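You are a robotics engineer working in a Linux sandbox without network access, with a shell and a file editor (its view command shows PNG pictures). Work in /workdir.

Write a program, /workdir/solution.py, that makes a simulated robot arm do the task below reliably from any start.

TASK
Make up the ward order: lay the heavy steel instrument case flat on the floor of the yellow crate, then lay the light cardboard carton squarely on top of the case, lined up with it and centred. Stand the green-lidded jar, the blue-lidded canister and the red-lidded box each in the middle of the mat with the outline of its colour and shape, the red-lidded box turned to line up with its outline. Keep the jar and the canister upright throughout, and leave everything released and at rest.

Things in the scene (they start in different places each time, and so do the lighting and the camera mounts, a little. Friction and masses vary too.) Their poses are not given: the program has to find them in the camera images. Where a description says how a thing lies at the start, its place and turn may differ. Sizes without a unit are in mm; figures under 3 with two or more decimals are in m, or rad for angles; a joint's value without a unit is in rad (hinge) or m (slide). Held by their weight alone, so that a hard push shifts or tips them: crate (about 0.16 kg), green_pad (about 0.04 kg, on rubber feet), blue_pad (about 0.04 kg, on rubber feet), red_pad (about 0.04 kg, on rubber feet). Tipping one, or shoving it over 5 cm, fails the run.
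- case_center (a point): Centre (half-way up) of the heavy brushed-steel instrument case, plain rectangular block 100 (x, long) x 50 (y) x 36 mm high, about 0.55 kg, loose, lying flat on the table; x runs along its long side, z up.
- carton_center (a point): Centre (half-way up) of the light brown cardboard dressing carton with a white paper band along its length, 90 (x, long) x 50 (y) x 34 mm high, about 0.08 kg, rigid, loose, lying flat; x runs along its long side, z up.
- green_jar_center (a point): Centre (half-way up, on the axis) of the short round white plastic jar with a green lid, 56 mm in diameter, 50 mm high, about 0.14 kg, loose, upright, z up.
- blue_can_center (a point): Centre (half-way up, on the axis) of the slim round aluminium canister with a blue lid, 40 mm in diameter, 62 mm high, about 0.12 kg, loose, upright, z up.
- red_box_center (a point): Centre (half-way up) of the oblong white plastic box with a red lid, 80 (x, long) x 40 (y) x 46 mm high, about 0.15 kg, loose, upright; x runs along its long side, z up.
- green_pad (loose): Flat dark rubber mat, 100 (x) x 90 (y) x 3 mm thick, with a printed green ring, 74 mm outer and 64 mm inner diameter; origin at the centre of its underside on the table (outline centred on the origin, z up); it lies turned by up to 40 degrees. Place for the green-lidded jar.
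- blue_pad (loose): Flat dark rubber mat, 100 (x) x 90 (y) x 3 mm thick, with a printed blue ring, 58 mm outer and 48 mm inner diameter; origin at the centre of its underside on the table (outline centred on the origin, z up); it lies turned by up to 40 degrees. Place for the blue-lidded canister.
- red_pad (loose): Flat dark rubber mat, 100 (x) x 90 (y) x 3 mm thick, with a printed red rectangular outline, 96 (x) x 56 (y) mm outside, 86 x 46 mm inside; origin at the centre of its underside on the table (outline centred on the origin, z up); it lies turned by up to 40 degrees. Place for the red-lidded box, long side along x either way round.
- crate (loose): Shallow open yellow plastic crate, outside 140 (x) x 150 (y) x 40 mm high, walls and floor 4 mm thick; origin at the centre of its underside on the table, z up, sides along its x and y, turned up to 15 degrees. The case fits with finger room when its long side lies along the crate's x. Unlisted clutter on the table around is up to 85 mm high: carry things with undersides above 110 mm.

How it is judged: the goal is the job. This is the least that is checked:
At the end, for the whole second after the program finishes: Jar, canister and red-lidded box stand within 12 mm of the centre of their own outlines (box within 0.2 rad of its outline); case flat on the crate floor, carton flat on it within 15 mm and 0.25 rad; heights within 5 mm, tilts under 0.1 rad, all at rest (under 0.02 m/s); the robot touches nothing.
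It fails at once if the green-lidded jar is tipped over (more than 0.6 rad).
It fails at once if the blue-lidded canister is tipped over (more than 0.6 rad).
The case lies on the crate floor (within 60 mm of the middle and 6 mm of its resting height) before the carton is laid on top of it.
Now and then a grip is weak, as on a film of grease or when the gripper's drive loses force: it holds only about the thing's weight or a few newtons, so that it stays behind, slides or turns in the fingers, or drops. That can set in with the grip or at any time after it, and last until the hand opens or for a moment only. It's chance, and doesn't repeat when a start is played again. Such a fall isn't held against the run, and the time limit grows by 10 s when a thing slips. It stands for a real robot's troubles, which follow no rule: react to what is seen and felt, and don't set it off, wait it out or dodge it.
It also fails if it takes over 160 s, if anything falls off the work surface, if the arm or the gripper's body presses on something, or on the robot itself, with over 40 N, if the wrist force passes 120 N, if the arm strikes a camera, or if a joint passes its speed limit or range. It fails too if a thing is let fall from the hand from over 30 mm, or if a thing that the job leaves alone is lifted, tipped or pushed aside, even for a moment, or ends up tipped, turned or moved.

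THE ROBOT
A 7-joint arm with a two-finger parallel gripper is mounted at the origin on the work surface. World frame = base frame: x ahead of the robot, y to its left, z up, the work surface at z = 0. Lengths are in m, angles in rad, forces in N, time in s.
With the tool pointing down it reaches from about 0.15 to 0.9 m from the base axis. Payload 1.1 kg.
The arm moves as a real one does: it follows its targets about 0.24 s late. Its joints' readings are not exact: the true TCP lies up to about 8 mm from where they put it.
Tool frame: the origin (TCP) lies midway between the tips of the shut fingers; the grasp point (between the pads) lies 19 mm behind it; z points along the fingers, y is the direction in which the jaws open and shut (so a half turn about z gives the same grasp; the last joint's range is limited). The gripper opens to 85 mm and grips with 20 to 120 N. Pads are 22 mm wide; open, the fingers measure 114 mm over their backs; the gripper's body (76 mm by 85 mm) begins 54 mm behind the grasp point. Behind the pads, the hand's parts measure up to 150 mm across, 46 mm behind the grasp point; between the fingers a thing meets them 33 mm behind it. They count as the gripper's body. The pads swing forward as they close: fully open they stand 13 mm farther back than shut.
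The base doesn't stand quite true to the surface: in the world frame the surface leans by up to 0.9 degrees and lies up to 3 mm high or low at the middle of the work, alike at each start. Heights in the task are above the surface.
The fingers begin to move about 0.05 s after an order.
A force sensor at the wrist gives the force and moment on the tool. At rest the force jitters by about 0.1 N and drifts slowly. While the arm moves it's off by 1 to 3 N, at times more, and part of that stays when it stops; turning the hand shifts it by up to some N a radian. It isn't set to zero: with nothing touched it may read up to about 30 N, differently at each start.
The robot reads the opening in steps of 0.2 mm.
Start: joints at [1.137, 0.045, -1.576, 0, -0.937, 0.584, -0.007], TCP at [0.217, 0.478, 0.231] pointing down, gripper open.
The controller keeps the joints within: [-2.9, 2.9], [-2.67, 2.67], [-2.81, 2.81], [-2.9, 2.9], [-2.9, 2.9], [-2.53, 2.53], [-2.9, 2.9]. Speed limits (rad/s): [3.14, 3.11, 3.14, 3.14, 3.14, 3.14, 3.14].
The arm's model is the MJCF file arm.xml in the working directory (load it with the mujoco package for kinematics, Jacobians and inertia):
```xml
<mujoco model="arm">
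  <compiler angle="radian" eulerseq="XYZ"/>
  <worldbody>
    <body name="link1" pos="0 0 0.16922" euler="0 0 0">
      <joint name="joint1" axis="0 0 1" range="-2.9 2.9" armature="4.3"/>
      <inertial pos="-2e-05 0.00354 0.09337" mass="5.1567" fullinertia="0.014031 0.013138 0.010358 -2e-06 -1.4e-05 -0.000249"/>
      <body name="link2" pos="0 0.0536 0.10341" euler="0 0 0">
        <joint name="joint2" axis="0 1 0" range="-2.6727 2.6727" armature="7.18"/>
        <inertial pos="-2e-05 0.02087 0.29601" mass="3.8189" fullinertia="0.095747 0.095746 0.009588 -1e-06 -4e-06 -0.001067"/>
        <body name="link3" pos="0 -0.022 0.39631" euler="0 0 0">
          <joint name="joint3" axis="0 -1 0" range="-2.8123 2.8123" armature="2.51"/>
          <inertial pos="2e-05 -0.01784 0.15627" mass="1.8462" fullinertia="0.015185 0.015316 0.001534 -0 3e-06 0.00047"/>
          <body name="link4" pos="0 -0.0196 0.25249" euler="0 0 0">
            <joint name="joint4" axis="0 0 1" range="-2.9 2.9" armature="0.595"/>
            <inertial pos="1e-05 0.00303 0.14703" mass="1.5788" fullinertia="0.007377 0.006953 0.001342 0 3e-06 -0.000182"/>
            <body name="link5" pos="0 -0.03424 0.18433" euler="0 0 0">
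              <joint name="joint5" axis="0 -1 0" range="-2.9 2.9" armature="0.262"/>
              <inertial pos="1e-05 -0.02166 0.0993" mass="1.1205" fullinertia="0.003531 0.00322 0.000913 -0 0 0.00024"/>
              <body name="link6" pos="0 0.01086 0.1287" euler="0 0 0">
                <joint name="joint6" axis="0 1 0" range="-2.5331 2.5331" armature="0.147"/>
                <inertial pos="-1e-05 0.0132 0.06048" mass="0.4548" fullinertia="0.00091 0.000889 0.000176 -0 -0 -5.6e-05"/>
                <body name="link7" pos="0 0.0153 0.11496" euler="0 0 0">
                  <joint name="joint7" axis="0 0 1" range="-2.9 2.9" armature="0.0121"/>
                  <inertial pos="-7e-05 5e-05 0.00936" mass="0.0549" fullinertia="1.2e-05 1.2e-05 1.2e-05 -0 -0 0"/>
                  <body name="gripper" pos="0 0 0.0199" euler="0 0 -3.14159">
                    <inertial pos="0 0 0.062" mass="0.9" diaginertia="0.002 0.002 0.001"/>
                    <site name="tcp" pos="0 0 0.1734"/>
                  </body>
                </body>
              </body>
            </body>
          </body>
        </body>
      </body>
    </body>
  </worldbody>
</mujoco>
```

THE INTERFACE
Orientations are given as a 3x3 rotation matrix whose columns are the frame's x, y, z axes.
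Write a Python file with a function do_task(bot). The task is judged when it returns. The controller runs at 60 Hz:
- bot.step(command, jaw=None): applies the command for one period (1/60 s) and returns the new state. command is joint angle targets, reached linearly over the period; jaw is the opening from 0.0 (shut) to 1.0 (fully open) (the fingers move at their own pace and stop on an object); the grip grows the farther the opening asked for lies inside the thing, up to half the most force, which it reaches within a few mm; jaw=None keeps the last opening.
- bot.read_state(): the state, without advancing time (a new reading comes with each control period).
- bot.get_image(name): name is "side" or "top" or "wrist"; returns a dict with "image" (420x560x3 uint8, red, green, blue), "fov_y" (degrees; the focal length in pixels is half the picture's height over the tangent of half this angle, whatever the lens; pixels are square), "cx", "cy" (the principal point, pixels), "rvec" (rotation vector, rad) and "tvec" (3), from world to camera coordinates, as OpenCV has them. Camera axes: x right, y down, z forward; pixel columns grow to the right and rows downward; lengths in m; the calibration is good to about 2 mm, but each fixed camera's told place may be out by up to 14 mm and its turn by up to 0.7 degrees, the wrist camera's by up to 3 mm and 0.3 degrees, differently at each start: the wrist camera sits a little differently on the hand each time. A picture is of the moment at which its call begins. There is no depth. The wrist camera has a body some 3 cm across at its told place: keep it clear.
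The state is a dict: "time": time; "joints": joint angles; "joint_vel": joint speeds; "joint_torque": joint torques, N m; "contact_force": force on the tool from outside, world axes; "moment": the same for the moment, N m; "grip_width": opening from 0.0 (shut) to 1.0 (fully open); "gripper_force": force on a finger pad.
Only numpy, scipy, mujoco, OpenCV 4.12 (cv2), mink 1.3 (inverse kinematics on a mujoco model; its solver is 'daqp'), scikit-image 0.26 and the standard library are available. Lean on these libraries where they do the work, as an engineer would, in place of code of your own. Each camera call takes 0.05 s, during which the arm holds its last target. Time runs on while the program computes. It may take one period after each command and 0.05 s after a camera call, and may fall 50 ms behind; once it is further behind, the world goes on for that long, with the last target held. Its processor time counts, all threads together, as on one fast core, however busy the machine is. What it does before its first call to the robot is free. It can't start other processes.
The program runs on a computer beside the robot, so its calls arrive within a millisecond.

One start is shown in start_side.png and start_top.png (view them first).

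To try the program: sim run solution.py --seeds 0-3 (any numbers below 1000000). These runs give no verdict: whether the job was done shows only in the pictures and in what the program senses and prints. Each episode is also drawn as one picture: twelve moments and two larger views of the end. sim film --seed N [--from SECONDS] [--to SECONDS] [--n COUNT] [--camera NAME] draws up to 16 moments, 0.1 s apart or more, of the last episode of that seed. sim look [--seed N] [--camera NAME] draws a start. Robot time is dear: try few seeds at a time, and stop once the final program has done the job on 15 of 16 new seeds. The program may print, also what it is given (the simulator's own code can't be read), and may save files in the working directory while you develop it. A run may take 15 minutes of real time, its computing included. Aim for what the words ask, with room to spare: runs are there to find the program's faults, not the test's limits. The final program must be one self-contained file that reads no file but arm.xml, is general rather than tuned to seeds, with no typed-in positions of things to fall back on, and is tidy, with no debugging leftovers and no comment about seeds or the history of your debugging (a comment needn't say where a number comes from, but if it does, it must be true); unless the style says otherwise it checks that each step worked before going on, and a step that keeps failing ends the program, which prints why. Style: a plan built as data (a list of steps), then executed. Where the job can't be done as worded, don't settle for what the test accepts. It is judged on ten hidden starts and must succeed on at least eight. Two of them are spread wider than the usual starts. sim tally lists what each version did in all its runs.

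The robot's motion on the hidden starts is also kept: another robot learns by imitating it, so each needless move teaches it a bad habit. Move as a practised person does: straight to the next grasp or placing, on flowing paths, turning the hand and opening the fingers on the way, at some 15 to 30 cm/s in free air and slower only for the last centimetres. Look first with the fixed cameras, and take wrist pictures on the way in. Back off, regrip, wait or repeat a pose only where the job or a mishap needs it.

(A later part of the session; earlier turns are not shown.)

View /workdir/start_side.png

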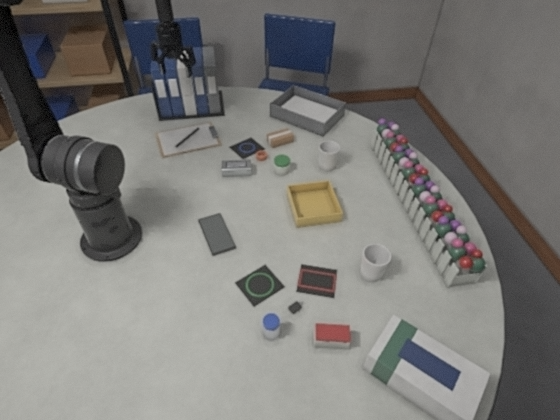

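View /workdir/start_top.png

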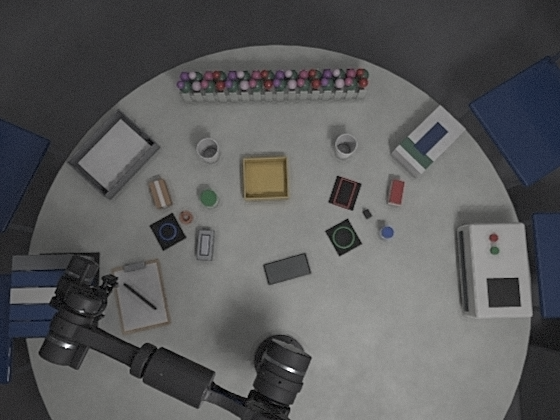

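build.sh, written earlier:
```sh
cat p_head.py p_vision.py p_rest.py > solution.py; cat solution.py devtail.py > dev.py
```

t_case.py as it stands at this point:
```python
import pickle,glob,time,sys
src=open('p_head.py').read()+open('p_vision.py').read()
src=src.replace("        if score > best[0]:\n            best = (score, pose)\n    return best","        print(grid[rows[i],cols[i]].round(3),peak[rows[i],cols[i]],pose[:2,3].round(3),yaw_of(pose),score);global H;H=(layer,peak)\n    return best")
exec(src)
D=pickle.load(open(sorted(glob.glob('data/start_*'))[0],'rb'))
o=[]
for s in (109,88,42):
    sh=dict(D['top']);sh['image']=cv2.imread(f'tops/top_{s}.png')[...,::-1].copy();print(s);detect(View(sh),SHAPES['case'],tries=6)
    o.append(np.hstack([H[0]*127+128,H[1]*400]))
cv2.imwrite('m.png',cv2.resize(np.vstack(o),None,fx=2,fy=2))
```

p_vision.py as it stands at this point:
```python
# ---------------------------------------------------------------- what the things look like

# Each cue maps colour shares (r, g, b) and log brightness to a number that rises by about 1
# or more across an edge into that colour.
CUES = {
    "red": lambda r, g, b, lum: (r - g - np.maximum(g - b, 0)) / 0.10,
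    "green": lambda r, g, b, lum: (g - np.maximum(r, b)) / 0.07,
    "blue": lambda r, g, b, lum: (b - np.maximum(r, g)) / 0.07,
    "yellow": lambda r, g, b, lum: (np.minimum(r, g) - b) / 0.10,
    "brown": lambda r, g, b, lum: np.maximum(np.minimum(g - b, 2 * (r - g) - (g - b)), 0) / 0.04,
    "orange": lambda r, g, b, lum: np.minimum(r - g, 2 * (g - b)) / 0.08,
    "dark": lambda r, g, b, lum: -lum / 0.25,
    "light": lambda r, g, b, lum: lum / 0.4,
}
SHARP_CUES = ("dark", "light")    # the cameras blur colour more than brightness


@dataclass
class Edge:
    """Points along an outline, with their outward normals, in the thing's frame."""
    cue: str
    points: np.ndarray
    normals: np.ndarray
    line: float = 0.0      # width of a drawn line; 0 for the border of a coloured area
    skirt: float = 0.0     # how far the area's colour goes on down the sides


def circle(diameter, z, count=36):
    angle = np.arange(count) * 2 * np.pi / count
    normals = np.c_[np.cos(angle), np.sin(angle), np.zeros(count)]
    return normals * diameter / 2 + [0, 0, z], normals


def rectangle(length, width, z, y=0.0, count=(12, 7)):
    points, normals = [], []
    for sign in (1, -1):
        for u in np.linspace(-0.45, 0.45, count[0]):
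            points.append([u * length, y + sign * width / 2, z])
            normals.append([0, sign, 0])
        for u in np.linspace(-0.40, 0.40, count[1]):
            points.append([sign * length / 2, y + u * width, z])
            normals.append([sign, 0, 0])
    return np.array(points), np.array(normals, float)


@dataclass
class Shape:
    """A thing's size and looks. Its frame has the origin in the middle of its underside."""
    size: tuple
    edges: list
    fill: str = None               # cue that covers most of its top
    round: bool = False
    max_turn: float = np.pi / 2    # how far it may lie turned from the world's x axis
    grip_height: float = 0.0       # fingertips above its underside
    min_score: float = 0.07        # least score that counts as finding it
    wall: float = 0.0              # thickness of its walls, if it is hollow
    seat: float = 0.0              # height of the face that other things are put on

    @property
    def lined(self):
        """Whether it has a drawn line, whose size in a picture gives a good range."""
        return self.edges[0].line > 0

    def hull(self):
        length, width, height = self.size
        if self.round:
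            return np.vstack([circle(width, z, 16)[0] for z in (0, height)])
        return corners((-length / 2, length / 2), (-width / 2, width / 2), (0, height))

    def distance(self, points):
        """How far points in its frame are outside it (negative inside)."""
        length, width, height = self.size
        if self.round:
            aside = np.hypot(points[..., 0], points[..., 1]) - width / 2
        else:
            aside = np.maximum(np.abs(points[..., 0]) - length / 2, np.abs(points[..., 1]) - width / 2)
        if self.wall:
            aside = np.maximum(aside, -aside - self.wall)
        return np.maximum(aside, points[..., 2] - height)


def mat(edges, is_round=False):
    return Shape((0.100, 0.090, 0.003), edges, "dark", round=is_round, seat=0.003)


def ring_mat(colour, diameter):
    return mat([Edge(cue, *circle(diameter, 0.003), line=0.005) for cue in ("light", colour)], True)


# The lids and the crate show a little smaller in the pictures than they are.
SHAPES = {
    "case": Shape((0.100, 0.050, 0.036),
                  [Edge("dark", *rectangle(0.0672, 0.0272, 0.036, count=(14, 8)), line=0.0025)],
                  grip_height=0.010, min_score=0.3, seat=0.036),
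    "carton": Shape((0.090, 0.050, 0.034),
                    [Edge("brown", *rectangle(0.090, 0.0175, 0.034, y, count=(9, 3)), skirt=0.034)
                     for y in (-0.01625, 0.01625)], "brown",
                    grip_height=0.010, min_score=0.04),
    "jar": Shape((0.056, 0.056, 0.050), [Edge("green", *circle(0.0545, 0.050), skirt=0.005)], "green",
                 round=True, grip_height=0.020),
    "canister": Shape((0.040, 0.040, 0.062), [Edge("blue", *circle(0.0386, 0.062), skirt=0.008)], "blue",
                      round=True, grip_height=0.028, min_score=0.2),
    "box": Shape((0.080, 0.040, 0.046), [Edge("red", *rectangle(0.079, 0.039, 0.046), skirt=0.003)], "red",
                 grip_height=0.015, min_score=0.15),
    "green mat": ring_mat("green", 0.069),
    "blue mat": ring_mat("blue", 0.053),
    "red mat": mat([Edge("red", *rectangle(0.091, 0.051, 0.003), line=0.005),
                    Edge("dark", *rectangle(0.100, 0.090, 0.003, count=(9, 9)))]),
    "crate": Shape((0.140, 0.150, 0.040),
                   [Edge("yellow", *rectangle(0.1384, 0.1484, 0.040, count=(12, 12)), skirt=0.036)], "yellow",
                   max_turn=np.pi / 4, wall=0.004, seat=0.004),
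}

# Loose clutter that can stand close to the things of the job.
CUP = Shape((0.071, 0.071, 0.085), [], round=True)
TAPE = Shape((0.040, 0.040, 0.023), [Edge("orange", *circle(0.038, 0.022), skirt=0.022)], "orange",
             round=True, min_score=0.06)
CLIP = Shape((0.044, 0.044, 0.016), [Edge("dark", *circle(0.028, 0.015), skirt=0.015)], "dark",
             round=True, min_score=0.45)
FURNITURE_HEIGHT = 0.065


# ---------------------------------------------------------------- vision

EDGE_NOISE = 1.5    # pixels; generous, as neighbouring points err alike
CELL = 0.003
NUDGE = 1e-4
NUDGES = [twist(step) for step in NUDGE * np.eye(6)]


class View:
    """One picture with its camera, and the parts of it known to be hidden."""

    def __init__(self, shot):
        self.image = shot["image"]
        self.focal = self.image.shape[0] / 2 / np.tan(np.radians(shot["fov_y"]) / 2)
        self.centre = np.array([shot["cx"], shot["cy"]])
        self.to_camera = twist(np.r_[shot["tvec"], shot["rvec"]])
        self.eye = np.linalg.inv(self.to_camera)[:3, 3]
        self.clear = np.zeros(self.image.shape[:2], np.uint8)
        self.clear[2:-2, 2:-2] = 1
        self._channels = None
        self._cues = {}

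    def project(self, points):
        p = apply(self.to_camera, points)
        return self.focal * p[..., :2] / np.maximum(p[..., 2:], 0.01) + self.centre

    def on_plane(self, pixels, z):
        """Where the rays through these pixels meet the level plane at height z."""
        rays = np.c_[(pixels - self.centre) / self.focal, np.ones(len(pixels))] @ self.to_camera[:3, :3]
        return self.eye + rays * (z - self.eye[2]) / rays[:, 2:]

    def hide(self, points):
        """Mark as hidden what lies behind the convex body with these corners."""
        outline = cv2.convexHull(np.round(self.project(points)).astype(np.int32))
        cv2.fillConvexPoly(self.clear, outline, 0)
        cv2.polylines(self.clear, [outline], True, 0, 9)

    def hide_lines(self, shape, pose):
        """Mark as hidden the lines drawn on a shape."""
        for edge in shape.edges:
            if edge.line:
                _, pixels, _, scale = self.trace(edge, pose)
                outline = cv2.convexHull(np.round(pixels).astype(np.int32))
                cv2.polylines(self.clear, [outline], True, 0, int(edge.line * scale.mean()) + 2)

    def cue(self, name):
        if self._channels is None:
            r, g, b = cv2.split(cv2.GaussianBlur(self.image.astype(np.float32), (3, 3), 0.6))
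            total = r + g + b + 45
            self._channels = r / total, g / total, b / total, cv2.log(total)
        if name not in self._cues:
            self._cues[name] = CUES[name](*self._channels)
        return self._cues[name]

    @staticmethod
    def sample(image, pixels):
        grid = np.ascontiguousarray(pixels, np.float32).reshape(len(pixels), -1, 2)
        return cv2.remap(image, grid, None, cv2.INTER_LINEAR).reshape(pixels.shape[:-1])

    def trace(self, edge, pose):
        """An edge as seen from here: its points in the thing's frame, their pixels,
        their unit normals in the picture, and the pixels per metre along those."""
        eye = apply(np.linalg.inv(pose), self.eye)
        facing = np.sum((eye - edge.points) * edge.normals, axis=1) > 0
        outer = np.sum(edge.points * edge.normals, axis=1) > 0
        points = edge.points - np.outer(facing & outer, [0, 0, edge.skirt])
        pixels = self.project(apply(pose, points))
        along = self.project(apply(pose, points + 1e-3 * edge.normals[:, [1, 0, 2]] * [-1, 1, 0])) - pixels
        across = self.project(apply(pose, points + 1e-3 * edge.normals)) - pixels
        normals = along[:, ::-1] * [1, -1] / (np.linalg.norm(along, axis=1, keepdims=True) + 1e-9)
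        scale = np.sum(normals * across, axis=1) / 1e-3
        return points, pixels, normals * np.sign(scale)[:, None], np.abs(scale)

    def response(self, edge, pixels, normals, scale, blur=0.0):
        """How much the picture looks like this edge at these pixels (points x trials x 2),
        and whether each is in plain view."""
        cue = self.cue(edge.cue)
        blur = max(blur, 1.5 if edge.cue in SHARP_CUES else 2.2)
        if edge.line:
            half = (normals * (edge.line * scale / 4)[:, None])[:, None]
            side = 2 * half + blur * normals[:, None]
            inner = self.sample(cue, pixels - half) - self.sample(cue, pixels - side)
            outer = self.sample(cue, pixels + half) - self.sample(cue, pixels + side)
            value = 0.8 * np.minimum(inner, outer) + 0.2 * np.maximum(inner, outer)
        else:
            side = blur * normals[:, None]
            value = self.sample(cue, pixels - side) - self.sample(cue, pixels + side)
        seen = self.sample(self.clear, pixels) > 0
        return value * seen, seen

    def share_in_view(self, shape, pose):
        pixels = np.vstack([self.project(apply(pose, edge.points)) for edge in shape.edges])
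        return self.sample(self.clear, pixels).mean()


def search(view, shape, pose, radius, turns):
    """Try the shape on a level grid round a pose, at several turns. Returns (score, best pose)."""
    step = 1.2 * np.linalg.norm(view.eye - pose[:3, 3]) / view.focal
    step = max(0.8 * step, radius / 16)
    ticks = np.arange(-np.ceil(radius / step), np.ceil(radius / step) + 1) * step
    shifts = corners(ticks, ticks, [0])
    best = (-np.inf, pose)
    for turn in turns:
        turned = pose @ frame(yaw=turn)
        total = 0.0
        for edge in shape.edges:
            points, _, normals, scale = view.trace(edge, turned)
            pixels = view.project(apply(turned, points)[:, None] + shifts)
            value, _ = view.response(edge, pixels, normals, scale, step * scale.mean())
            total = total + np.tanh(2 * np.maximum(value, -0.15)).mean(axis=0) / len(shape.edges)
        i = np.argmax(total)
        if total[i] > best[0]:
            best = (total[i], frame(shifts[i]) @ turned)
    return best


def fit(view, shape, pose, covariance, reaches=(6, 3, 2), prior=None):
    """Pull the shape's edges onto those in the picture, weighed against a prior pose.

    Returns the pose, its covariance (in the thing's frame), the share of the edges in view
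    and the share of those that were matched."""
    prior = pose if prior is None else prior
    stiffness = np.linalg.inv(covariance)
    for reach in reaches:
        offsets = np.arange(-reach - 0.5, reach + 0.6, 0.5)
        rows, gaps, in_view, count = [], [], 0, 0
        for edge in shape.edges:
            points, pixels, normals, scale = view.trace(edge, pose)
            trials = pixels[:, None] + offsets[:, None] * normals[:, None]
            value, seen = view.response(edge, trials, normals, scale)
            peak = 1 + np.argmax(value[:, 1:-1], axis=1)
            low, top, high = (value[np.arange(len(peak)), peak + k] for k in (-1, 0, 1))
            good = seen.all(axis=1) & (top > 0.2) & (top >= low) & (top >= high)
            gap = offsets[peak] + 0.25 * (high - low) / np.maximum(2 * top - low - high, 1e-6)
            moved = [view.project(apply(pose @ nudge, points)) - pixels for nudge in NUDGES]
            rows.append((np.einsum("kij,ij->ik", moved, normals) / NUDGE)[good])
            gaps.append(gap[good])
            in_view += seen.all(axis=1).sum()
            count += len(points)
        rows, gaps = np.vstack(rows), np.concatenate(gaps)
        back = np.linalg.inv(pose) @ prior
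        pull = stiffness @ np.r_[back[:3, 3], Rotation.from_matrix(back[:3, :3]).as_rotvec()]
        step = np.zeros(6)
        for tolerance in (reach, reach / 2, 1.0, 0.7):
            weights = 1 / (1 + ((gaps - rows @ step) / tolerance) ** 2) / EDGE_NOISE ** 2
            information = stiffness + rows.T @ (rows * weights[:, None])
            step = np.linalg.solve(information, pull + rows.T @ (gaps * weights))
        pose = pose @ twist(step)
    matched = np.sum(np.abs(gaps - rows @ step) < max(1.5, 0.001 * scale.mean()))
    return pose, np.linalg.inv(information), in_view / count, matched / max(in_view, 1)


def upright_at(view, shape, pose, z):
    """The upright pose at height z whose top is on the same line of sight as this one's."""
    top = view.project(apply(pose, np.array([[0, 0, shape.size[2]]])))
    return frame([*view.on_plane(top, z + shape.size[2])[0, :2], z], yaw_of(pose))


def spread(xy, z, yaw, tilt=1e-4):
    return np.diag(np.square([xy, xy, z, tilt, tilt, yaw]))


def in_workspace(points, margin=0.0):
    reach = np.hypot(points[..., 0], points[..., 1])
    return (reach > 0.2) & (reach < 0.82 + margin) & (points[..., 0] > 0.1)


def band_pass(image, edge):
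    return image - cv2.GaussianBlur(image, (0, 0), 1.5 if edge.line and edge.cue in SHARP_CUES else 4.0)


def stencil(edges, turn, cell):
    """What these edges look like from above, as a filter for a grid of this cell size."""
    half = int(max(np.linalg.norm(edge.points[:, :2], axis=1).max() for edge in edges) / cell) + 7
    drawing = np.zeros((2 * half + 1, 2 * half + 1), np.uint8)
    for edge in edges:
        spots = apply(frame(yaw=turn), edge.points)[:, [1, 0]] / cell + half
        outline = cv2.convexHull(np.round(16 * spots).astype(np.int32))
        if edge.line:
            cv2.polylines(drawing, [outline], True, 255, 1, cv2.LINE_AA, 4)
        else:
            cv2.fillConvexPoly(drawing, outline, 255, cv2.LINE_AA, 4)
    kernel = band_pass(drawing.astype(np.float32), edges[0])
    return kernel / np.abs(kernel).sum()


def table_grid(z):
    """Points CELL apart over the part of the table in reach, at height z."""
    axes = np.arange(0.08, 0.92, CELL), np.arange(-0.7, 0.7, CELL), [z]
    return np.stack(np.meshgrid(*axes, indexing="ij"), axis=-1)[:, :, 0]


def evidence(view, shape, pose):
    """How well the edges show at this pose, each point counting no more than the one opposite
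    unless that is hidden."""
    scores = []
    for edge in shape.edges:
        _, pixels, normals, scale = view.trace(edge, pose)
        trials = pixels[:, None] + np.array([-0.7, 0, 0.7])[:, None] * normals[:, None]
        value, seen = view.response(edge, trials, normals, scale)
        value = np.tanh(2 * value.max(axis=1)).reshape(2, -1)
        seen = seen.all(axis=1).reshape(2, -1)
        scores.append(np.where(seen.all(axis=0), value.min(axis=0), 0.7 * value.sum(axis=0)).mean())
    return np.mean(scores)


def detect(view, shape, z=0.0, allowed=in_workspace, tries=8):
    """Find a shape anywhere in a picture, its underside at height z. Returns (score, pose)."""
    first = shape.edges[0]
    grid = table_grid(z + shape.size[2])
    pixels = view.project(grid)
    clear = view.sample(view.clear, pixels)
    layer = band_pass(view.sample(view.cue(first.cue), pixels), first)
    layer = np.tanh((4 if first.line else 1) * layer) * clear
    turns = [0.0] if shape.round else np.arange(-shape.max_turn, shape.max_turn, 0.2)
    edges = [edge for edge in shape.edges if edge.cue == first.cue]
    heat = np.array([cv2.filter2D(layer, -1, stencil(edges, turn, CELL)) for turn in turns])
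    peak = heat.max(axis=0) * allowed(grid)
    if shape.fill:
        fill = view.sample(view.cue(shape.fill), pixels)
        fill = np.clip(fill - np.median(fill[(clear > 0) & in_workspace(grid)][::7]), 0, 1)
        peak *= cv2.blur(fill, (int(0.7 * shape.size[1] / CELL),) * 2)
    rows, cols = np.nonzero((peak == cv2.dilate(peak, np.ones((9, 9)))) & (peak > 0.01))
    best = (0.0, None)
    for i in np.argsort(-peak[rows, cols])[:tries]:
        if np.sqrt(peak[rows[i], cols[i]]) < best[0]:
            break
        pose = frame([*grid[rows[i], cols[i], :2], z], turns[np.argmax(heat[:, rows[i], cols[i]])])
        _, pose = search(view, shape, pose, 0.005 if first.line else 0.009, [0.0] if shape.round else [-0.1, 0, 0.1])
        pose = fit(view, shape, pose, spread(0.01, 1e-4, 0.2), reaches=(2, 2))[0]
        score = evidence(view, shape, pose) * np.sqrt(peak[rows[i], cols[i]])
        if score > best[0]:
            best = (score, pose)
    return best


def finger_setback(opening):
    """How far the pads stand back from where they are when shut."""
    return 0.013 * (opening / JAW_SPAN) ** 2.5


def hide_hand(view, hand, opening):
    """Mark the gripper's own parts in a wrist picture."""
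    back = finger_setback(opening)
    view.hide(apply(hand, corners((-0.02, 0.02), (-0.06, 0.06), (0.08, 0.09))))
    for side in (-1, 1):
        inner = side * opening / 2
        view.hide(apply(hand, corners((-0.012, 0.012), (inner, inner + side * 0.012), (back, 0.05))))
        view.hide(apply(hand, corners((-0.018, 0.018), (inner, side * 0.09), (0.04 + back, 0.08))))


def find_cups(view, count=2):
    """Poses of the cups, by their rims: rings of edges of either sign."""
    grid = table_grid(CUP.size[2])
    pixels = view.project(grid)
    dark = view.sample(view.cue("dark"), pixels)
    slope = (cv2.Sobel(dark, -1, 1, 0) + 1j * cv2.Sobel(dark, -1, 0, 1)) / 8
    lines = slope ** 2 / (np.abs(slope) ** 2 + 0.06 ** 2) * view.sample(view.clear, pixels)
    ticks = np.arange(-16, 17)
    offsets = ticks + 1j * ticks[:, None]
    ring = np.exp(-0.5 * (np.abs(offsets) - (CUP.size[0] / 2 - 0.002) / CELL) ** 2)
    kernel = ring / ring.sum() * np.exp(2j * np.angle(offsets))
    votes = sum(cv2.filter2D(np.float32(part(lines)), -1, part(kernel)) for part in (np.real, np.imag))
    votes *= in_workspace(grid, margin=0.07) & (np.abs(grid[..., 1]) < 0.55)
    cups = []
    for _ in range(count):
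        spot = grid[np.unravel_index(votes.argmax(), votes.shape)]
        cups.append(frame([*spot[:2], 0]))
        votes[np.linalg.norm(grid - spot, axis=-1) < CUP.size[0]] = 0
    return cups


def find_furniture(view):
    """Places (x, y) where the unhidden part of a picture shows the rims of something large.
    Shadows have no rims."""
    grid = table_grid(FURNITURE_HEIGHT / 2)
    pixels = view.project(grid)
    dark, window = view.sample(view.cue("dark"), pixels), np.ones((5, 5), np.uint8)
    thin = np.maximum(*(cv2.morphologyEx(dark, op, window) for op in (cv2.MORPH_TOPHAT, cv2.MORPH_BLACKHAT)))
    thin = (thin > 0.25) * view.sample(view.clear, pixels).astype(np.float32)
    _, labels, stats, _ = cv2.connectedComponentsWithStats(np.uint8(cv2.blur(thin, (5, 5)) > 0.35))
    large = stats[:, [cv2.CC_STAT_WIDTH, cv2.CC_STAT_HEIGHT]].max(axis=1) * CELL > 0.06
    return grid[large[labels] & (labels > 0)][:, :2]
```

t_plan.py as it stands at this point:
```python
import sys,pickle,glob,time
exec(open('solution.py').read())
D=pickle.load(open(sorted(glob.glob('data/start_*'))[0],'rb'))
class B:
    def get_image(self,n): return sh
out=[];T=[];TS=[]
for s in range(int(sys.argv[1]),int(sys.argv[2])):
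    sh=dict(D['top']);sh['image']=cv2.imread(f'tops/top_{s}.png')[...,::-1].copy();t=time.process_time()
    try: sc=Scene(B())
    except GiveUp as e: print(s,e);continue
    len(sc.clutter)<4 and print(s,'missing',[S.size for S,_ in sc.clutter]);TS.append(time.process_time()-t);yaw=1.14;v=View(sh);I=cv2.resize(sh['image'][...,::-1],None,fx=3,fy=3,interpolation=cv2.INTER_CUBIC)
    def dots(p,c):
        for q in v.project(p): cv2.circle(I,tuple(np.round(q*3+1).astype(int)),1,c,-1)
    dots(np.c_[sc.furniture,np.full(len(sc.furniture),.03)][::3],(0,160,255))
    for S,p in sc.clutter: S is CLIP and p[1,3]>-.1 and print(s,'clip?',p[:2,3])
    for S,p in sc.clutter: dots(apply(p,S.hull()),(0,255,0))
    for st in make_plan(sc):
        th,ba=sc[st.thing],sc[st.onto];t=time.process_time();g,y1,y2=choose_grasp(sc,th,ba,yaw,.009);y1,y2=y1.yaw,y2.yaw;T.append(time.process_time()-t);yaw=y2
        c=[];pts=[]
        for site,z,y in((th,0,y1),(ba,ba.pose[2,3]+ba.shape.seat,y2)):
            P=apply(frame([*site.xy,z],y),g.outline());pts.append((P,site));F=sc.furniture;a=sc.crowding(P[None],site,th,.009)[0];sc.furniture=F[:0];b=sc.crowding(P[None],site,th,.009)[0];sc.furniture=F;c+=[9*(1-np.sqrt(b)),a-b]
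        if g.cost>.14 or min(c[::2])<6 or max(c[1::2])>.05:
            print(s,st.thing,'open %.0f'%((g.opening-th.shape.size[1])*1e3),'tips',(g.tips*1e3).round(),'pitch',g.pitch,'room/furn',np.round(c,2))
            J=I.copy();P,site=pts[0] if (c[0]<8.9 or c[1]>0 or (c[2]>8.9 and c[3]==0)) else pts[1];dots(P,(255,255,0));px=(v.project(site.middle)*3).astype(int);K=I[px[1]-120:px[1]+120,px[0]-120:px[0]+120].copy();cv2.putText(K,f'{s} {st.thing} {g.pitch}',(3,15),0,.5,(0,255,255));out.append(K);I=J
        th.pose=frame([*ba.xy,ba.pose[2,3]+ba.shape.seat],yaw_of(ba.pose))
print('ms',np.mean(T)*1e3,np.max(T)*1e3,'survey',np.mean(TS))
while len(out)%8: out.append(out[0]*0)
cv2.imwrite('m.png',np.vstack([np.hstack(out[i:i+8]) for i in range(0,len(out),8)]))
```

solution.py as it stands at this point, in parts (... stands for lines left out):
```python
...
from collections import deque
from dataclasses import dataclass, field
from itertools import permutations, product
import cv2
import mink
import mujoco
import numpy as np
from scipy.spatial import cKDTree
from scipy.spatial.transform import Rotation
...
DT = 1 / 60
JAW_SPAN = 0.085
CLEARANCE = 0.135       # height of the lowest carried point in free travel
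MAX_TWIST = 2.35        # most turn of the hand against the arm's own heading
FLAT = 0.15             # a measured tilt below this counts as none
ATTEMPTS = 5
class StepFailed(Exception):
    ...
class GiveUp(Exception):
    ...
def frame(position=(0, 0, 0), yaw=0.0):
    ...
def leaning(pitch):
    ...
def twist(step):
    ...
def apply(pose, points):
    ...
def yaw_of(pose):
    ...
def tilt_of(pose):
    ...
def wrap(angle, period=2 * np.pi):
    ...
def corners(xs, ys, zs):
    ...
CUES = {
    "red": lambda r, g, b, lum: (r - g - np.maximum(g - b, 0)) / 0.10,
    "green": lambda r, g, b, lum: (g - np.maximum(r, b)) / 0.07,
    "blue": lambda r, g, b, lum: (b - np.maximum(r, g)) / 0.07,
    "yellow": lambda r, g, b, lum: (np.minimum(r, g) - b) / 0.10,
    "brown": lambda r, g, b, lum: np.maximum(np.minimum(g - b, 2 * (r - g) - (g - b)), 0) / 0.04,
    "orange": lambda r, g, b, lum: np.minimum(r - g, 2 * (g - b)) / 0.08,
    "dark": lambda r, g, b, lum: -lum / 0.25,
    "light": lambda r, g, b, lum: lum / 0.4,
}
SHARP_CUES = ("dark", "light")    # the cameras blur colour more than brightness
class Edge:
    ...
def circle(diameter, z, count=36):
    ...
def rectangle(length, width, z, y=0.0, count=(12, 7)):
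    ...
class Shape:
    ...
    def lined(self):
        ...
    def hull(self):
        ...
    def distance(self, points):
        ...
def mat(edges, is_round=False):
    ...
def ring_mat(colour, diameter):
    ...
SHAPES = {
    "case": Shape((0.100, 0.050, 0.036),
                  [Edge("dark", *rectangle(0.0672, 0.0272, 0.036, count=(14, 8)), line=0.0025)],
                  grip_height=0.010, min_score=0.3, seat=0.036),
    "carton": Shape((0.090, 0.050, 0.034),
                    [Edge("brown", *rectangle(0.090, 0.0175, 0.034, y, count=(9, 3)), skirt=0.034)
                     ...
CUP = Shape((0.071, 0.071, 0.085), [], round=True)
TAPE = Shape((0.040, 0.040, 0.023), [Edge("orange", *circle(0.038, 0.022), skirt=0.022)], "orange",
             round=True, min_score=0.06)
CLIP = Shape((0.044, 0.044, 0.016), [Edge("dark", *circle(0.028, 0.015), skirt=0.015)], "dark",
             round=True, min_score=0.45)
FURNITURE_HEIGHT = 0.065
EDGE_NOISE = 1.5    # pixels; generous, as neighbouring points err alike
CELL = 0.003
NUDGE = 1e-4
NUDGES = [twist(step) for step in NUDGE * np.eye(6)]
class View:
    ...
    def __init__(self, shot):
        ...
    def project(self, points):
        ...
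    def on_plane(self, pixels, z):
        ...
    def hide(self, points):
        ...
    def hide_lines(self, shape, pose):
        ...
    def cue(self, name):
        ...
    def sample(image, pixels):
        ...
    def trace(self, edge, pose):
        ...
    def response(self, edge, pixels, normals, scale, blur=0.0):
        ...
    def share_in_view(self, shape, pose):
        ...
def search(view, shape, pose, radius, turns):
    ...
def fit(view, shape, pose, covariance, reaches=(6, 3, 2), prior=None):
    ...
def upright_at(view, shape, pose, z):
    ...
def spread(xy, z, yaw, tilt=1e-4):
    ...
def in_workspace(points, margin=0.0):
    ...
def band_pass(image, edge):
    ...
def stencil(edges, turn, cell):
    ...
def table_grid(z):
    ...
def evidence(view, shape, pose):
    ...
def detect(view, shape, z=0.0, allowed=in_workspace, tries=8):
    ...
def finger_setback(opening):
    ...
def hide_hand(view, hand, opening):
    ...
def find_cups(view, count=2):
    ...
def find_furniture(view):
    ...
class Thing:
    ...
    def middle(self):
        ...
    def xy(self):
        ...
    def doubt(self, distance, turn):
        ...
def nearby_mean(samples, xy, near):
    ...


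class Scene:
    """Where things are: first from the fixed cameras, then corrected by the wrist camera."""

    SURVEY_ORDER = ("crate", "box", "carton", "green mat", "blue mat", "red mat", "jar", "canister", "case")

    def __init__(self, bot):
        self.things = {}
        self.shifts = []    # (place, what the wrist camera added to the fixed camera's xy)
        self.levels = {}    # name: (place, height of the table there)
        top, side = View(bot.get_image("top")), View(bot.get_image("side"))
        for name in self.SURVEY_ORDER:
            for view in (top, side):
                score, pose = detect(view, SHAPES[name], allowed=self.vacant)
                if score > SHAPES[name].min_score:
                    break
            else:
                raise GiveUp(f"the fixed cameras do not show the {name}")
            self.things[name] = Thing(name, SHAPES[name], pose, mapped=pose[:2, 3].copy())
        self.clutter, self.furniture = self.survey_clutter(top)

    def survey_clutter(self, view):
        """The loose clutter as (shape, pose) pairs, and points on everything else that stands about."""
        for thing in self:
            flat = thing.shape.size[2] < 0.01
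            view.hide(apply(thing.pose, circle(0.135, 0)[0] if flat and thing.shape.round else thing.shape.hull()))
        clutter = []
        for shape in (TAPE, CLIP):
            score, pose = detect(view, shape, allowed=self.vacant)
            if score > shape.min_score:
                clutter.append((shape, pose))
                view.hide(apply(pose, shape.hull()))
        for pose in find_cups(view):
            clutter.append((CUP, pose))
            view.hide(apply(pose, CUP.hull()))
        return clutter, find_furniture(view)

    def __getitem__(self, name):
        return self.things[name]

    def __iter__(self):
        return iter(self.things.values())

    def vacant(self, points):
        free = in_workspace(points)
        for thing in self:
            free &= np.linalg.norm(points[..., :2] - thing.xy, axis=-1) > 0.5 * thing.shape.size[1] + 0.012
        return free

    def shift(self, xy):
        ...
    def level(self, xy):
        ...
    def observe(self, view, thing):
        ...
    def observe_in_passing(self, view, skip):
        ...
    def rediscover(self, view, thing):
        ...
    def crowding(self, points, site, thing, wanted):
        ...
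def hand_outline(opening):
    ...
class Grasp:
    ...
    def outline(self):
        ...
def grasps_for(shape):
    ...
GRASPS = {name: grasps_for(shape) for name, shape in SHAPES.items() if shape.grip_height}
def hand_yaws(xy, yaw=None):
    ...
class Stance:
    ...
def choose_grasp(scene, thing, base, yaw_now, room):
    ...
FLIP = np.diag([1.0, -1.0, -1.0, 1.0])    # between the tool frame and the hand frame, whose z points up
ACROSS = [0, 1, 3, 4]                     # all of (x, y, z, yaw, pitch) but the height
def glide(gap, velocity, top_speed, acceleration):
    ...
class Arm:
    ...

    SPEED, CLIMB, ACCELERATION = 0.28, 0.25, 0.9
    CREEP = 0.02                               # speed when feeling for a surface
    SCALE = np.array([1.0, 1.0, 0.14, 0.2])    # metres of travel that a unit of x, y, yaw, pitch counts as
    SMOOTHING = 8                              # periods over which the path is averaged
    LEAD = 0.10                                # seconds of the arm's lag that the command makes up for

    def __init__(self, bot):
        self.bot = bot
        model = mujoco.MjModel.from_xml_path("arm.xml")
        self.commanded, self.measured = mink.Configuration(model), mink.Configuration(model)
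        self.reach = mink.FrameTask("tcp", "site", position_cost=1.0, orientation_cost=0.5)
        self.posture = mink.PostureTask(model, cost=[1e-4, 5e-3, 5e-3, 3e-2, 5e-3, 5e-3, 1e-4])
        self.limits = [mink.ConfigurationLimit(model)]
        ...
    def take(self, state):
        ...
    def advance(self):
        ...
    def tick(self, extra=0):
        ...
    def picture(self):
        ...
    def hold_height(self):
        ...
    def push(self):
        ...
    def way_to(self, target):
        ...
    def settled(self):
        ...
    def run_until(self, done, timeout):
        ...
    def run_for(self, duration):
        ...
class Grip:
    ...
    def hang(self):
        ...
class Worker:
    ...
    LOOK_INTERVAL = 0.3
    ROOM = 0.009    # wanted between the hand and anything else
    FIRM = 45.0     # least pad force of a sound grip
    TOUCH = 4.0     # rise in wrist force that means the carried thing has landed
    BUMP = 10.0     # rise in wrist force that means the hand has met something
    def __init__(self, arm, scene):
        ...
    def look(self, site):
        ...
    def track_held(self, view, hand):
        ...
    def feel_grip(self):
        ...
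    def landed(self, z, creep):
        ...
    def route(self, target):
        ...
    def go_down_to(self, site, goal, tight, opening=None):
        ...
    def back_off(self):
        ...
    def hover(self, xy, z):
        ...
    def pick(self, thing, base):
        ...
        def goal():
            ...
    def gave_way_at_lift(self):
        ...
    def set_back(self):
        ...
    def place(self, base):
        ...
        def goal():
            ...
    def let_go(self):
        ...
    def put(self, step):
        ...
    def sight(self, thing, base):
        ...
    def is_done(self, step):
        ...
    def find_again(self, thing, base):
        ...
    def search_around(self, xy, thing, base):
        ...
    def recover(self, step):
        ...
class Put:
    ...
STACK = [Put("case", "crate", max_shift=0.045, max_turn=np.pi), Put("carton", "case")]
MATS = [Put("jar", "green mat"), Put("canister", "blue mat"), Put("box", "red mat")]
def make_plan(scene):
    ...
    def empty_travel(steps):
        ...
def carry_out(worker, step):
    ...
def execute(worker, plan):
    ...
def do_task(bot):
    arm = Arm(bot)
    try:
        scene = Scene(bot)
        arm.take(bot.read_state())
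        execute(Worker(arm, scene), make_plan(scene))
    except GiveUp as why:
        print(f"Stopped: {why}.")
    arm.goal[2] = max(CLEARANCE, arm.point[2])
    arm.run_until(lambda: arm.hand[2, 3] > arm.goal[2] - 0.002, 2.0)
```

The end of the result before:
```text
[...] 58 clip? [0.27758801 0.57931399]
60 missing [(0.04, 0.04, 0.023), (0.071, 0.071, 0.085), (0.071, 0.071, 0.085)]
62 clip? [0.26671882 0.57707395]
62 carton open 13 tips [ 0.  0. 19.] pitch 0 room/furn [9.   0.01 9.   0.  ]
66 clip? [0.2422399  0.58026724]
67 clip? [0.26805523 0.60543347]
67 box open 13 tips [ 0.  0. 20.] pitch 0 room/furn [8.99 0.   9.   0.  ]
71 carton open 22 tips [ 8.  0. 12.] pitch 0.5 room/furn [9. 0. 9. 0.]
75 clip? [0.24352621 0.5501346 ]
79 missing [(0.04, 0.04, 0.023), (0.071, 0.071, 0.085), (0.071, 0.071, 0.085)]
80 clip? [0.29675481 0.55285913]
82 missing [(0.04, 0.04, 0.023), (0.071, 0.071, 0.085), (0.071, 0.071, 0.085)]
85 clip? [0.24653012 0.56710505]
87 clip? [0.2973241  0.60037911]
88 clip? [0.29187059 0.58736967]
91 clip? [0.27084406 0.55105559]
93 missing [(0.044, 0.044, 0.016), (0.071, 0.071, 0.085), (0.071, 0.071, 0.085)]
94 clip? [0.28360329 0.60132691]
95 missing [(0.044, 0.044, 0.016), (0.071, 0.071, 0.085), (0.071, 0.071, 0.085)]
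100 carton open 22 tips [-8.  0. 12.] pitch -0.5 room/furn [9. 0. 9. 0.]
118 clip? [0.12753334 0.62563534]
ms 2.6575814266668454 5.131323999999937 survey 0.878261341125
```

```bash
cd /workdir; python - <<'E'
def sub(s,a,b):
    assert a in s,a
    return s.replace(a,b)
s=open('p_rest.py').read()
s=sub(s,'''    def __init__(self, bot):
        self.things = {}''','''    def __init__(self, bot, hand):
        self.things = {}''')
s=sub(s,'''        for name in self.SURVEY_ORDER:
''','''        for view in (top, side):
            view.hide(apply(hand, corners((-0.05, 0.09), (-0.08, 0.08), (0, 0.35))))
        for name in self.SURVEY_ORDER:
''')
s=sub(s,'Scene(bot)','Scene(bot, arm.hand)')
open('p_rest.py','w').write(s)
s=open('p_vision.py').read()
s=sub(s,'min_score=0.06','min_score=0.03');s=sub(s,'min_score=0.45','min_score=0.3')
open('p_vision.py','w').write(s)
t=open('t_plan.py').read().replace('Scene(B())','Scene(B(),frame([.217,.478,.231],1.144))')
t=t.replace("    for st in make_plan","    s in (38,60,79,82,93,95,62) and cv2.imwrite(f'data/c{s}.png',cv2.resize(I[380:900,350:1350],None,fx=.9,fy=.9))\n    for st in make_plan")
open('t_plan.py','w').write(t)
E
sh build.sh; OPENBLAS_NUM_THREADS=1 python t_plan.py 0 120 | grep -v open;  python -c "
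import cv2,numpy as np
ims=[cv2.imread(f'data/c{i}.png') for i in (38,60,79,82,93,95)]
cv2.imwrite('m.png',np.vstack([np.hstack(ims[i:i+2]) for i in (0,2,4)]))"
```

View /workdir/m.png

```text
3 clip? [0.62977696 0.52729112]
32 clip? [ 0.56815541 -0.09216923]
33 clip? [0.39577944 0.63678418]
38 clip? [0.39329324 0.62410395]
60 clip? [0.75047603 0.23841547]
66 clip? [0.36947362 0.61996207]
75 clip? [0.5713253  0.55089398]
80 clip? [0.36945123 0.67558069]
93 missing [(0.044, 0.044, 0.016), (0.071, 0.071, 0.085), (0.071, 0.071, 0.085)]
118 clip? [0.6138242  0.52735836]
ms 2.445949318333305 5.587904000002197 survey 0.8637157598583333
```

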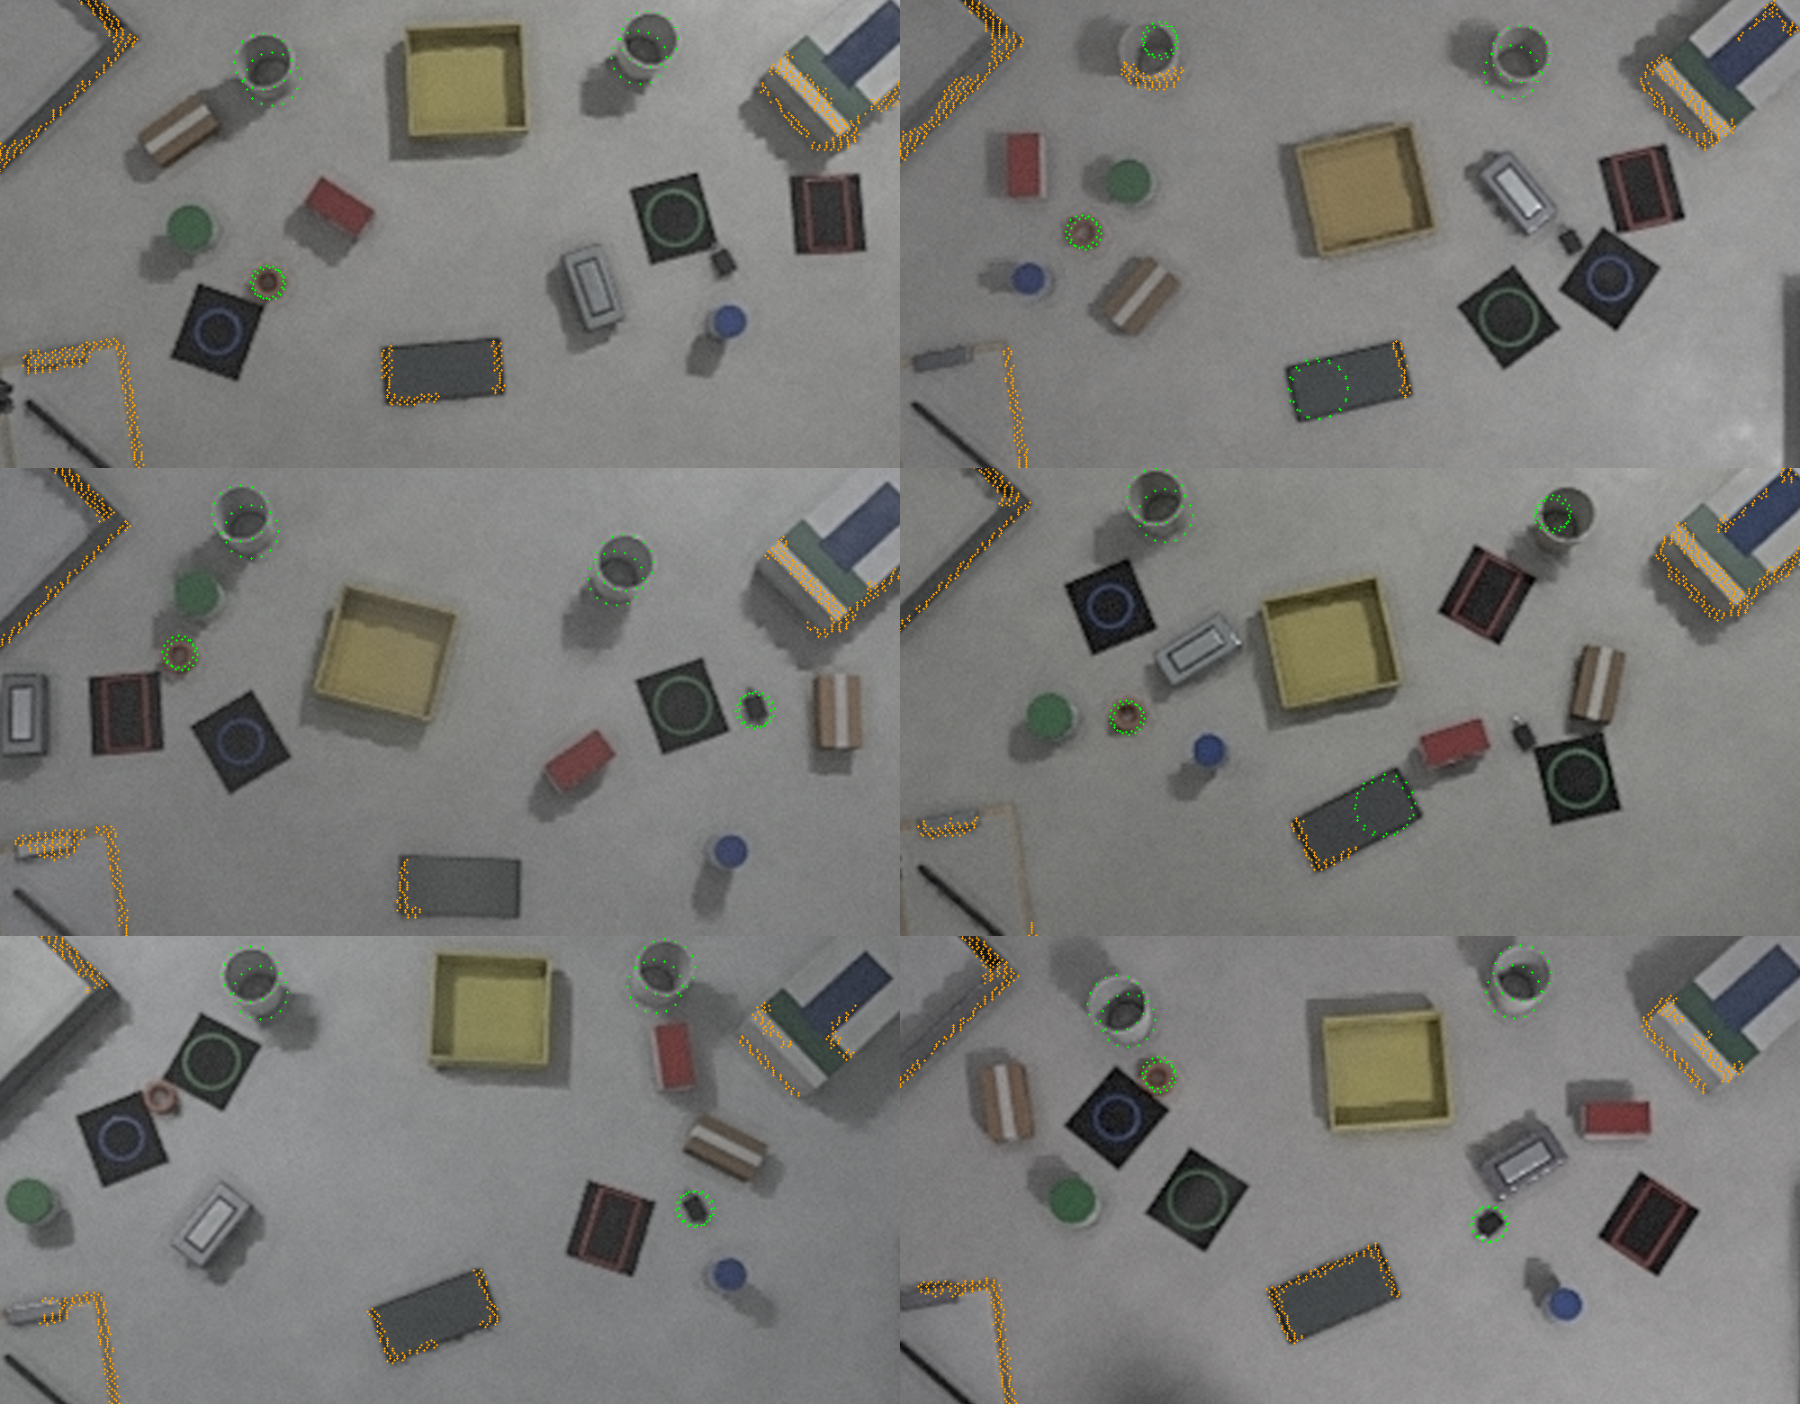

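```bash
cd /workdir; python - <<'E'
s=open('p_rest.py').read()
i=s.index('        for thing in self:\n            flat');j=s.index('    def __getitem__')
s=s[:i]+'''        ring_mats = [thing for thing in self if thing.shape.round and thing.shape.seat]
        for thing in self:
            view.hide(apply(thing.pose, thing.shape.hull()))
        clutter = [(CUP, pose) for pose in find_cups(view)]
        for _, pose in clutter:
            view.hide(apply(pose, CUP.hull()))
        for shape in (TAPE, CLIP, CLIP):    # a dark corner may pass for the clip, so the runner-up counts too
            score, pose = detect(view, shape, allowed=self.vacant)
            if score > shape.min_score:
                clutter.append((shape, pose))
                view.hide(apply(pose, shape.hull()))
        for thing in ring_mats:    # their turn is not known, so their corners could be anywhere
            view.hide(apply(thing.pose, circle(np.hypot(*thing.shape.size[:2]), 0)[0]))
        return clutter, find_furniture(view)

'''+s[j:]
open('p_rest.py','w').write(s)
t=open('t_plan.py').read()
t=t.replace("    for S,p in sc.clutter: S is CLIP and p[1,3]>-.1 and print(s,'clip?',p[:2,3])\n","    if not any(S is CLIP and p[1,3]<-.05 and .3<p[0,3]<.68 for S,p in sc.clutter) or not any(S is TAPE and p[1,3]>.05 for S,p in sc.clutter) or any(S is CUP and p[0,3]<.6 for S,p in sc.clutter): print(s,'clutter?',[(S.size[2],p[:2,3].round(2)) for S,p in sc.clutter])\n")
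open('t_plan.py','w').write(t)
E
sh build.sh; OPENBLAS_NUM_THREADS=1 python t_plan.py 0 120; sim run dev.py --seeds 6;  sim run dev.py --seeds 48; sim run dev.py --seeds 50
```

```text
6 case open 13 tips [-16.   0.  12.] pitch -0.5 room/furn [7.75 0.   9.   0.  ]
7 case open 13 tips [ 8.  0. 10.] pitch 0 room/furn [8.73 0.   9.   0.  ]
19 carton open 22 tips [ 4.  0. 16.] pitch 0.25 room/furn [9. 0. 9. 0.]
19 box open 22 tips [ 4.  0. 16.] pitch -0.25 room/furn [9. 0. 9. 0.]
23 case open 13 tips [ 0.  0. 15.] pitch 0 room/furn [9. 0. 9. 0.]
33 carton open 13 tips [ 0.  0. 15.] pitch 0 room/furn [7.75 0.   9.   0.  ]
43 carton open 13 tips [-8.  0. 10.] pitch 0 room/furn [9. 0. 9. 0.]
48 box open 22 tips [-0.  0. 17.] pitch -0.5 room/furn [7.95 0.   9.   0.  ]
50 carton open 22 tips [16.  0. 12.] pitch 0.5 room/furn [9. 0. 9. 0.]
53 box open 13 tips [ 8.  0. 15.] pitch 0 room/furn [8.86 0.   9.   0.  ]
62 carton open 13 tips [ 0.  0. 19.] pitch 0 room/furn [9.   0.01 9.   0.  ]
67 box open 13 tips [ 0.  0. 20.] pitch 0 room/furn [8.99 0.   9.   0.  ]
71 carton open 22 tips [ 8.  0. 12.] pitch 0.5 room/furn [9. 0. 9. 0.]
75 clutter? [(0.085, array([ 0.7 , -0.19])), (0.085, array([0.72, 0.27])), (0.023, array([0.52, 0.3 ])), (0.016, array([0.57, 0.55])), (0.016, array([0.63, 0.5 ]))]
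100 carton open 22 tips [-8.  0. 12.] pitch -0.5 room/furn [9. 0. 9. 0.]
ms 2.3936135833332037 4.649652999999532 survey 0.8791292445750003
seed 6: ran (37.67 s, 1.05 s of it while the program computed)
  peaks (forces smoothed over 0.04 s; joint_speed as a share of its limit): {'wrist_N': 27.91, 'joint_speed': 0.47}
  printed:
      7.8 s: the case is on the crate, 1.5 mm off centre
     14.8 s: the carton is on the case, 2.2 mm off centre
     21.7 s: the jar is on the green mat, 3.8 mm off centre
     29.0 s: the canister is on the blue mat, 1.9 mm off centre
     35.7 s: the box is on the red mat, 1.7 mm off centre
    /workdir/data/run_763643927907.pkl touch [-0.6, -2.1, -3.5, -2.0, 0.6]
seed 6 drawn, picture: /workdir/pics/film_16_6.png
1 run
seed 48: ran (35.04 s, 1.27 s of it while the program computed)
  peaks (forces smoothed over 0.04 s; joint_speed as a share of its limit): {'wrist_N': 27.98, 'joint_speed': 0.6}
  printed:
      9.7 s: the case is on the crate, 1.9 mm off centre
     15.0 s: the carton is on the case, 1.1 mm off centre
     20.7 s: the box is not squarely on the red mat
       rediscover box True [ 0.508 -0.214 -0.009] 0.0
     21.4 s: the box is on the red mat, 6.1 mm off centre
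     28.3 s: the canister is on the blue mat, 1.1 mm off centre
     33.0 s: the jar is on the green mat, 0.4 mm off centre
    /workdir/data/run_804088296875.pkl touch [1.7, -0.6, 4.3, -0.8, -0.9]
seed 48 drawn, picture: /workdir/pics/film_17_48.png
1 run
seed 50: ran (38.81 s, 1.01 s of it while the program computed)
  peaks (forces smoothed over 0.04 s; joint_speed as a share of its limit): {'wrist_N': 29.39, 'joint_speed': 0.44}
  printed:
      9.2 s: the case is on the crate, 1.8 mm off centre
     15.6 s: the carton is on the case, 3.2 mm off centre
     23.6 s: the box is on the red mat, 1.7 mm off centre
     28.8 s: the canister is on the blue mat, 1.5 mm off centre
     36.8 s: the jar is on the green mat, 1.3 mm off centre
    /workdir/data/run_860370141381.pkl touch [0.8, -3.4, 2.2, -1.9, -0.8]
seed 50 drawn, picture: /workdir/pics/film_18_50.png
1 run
```

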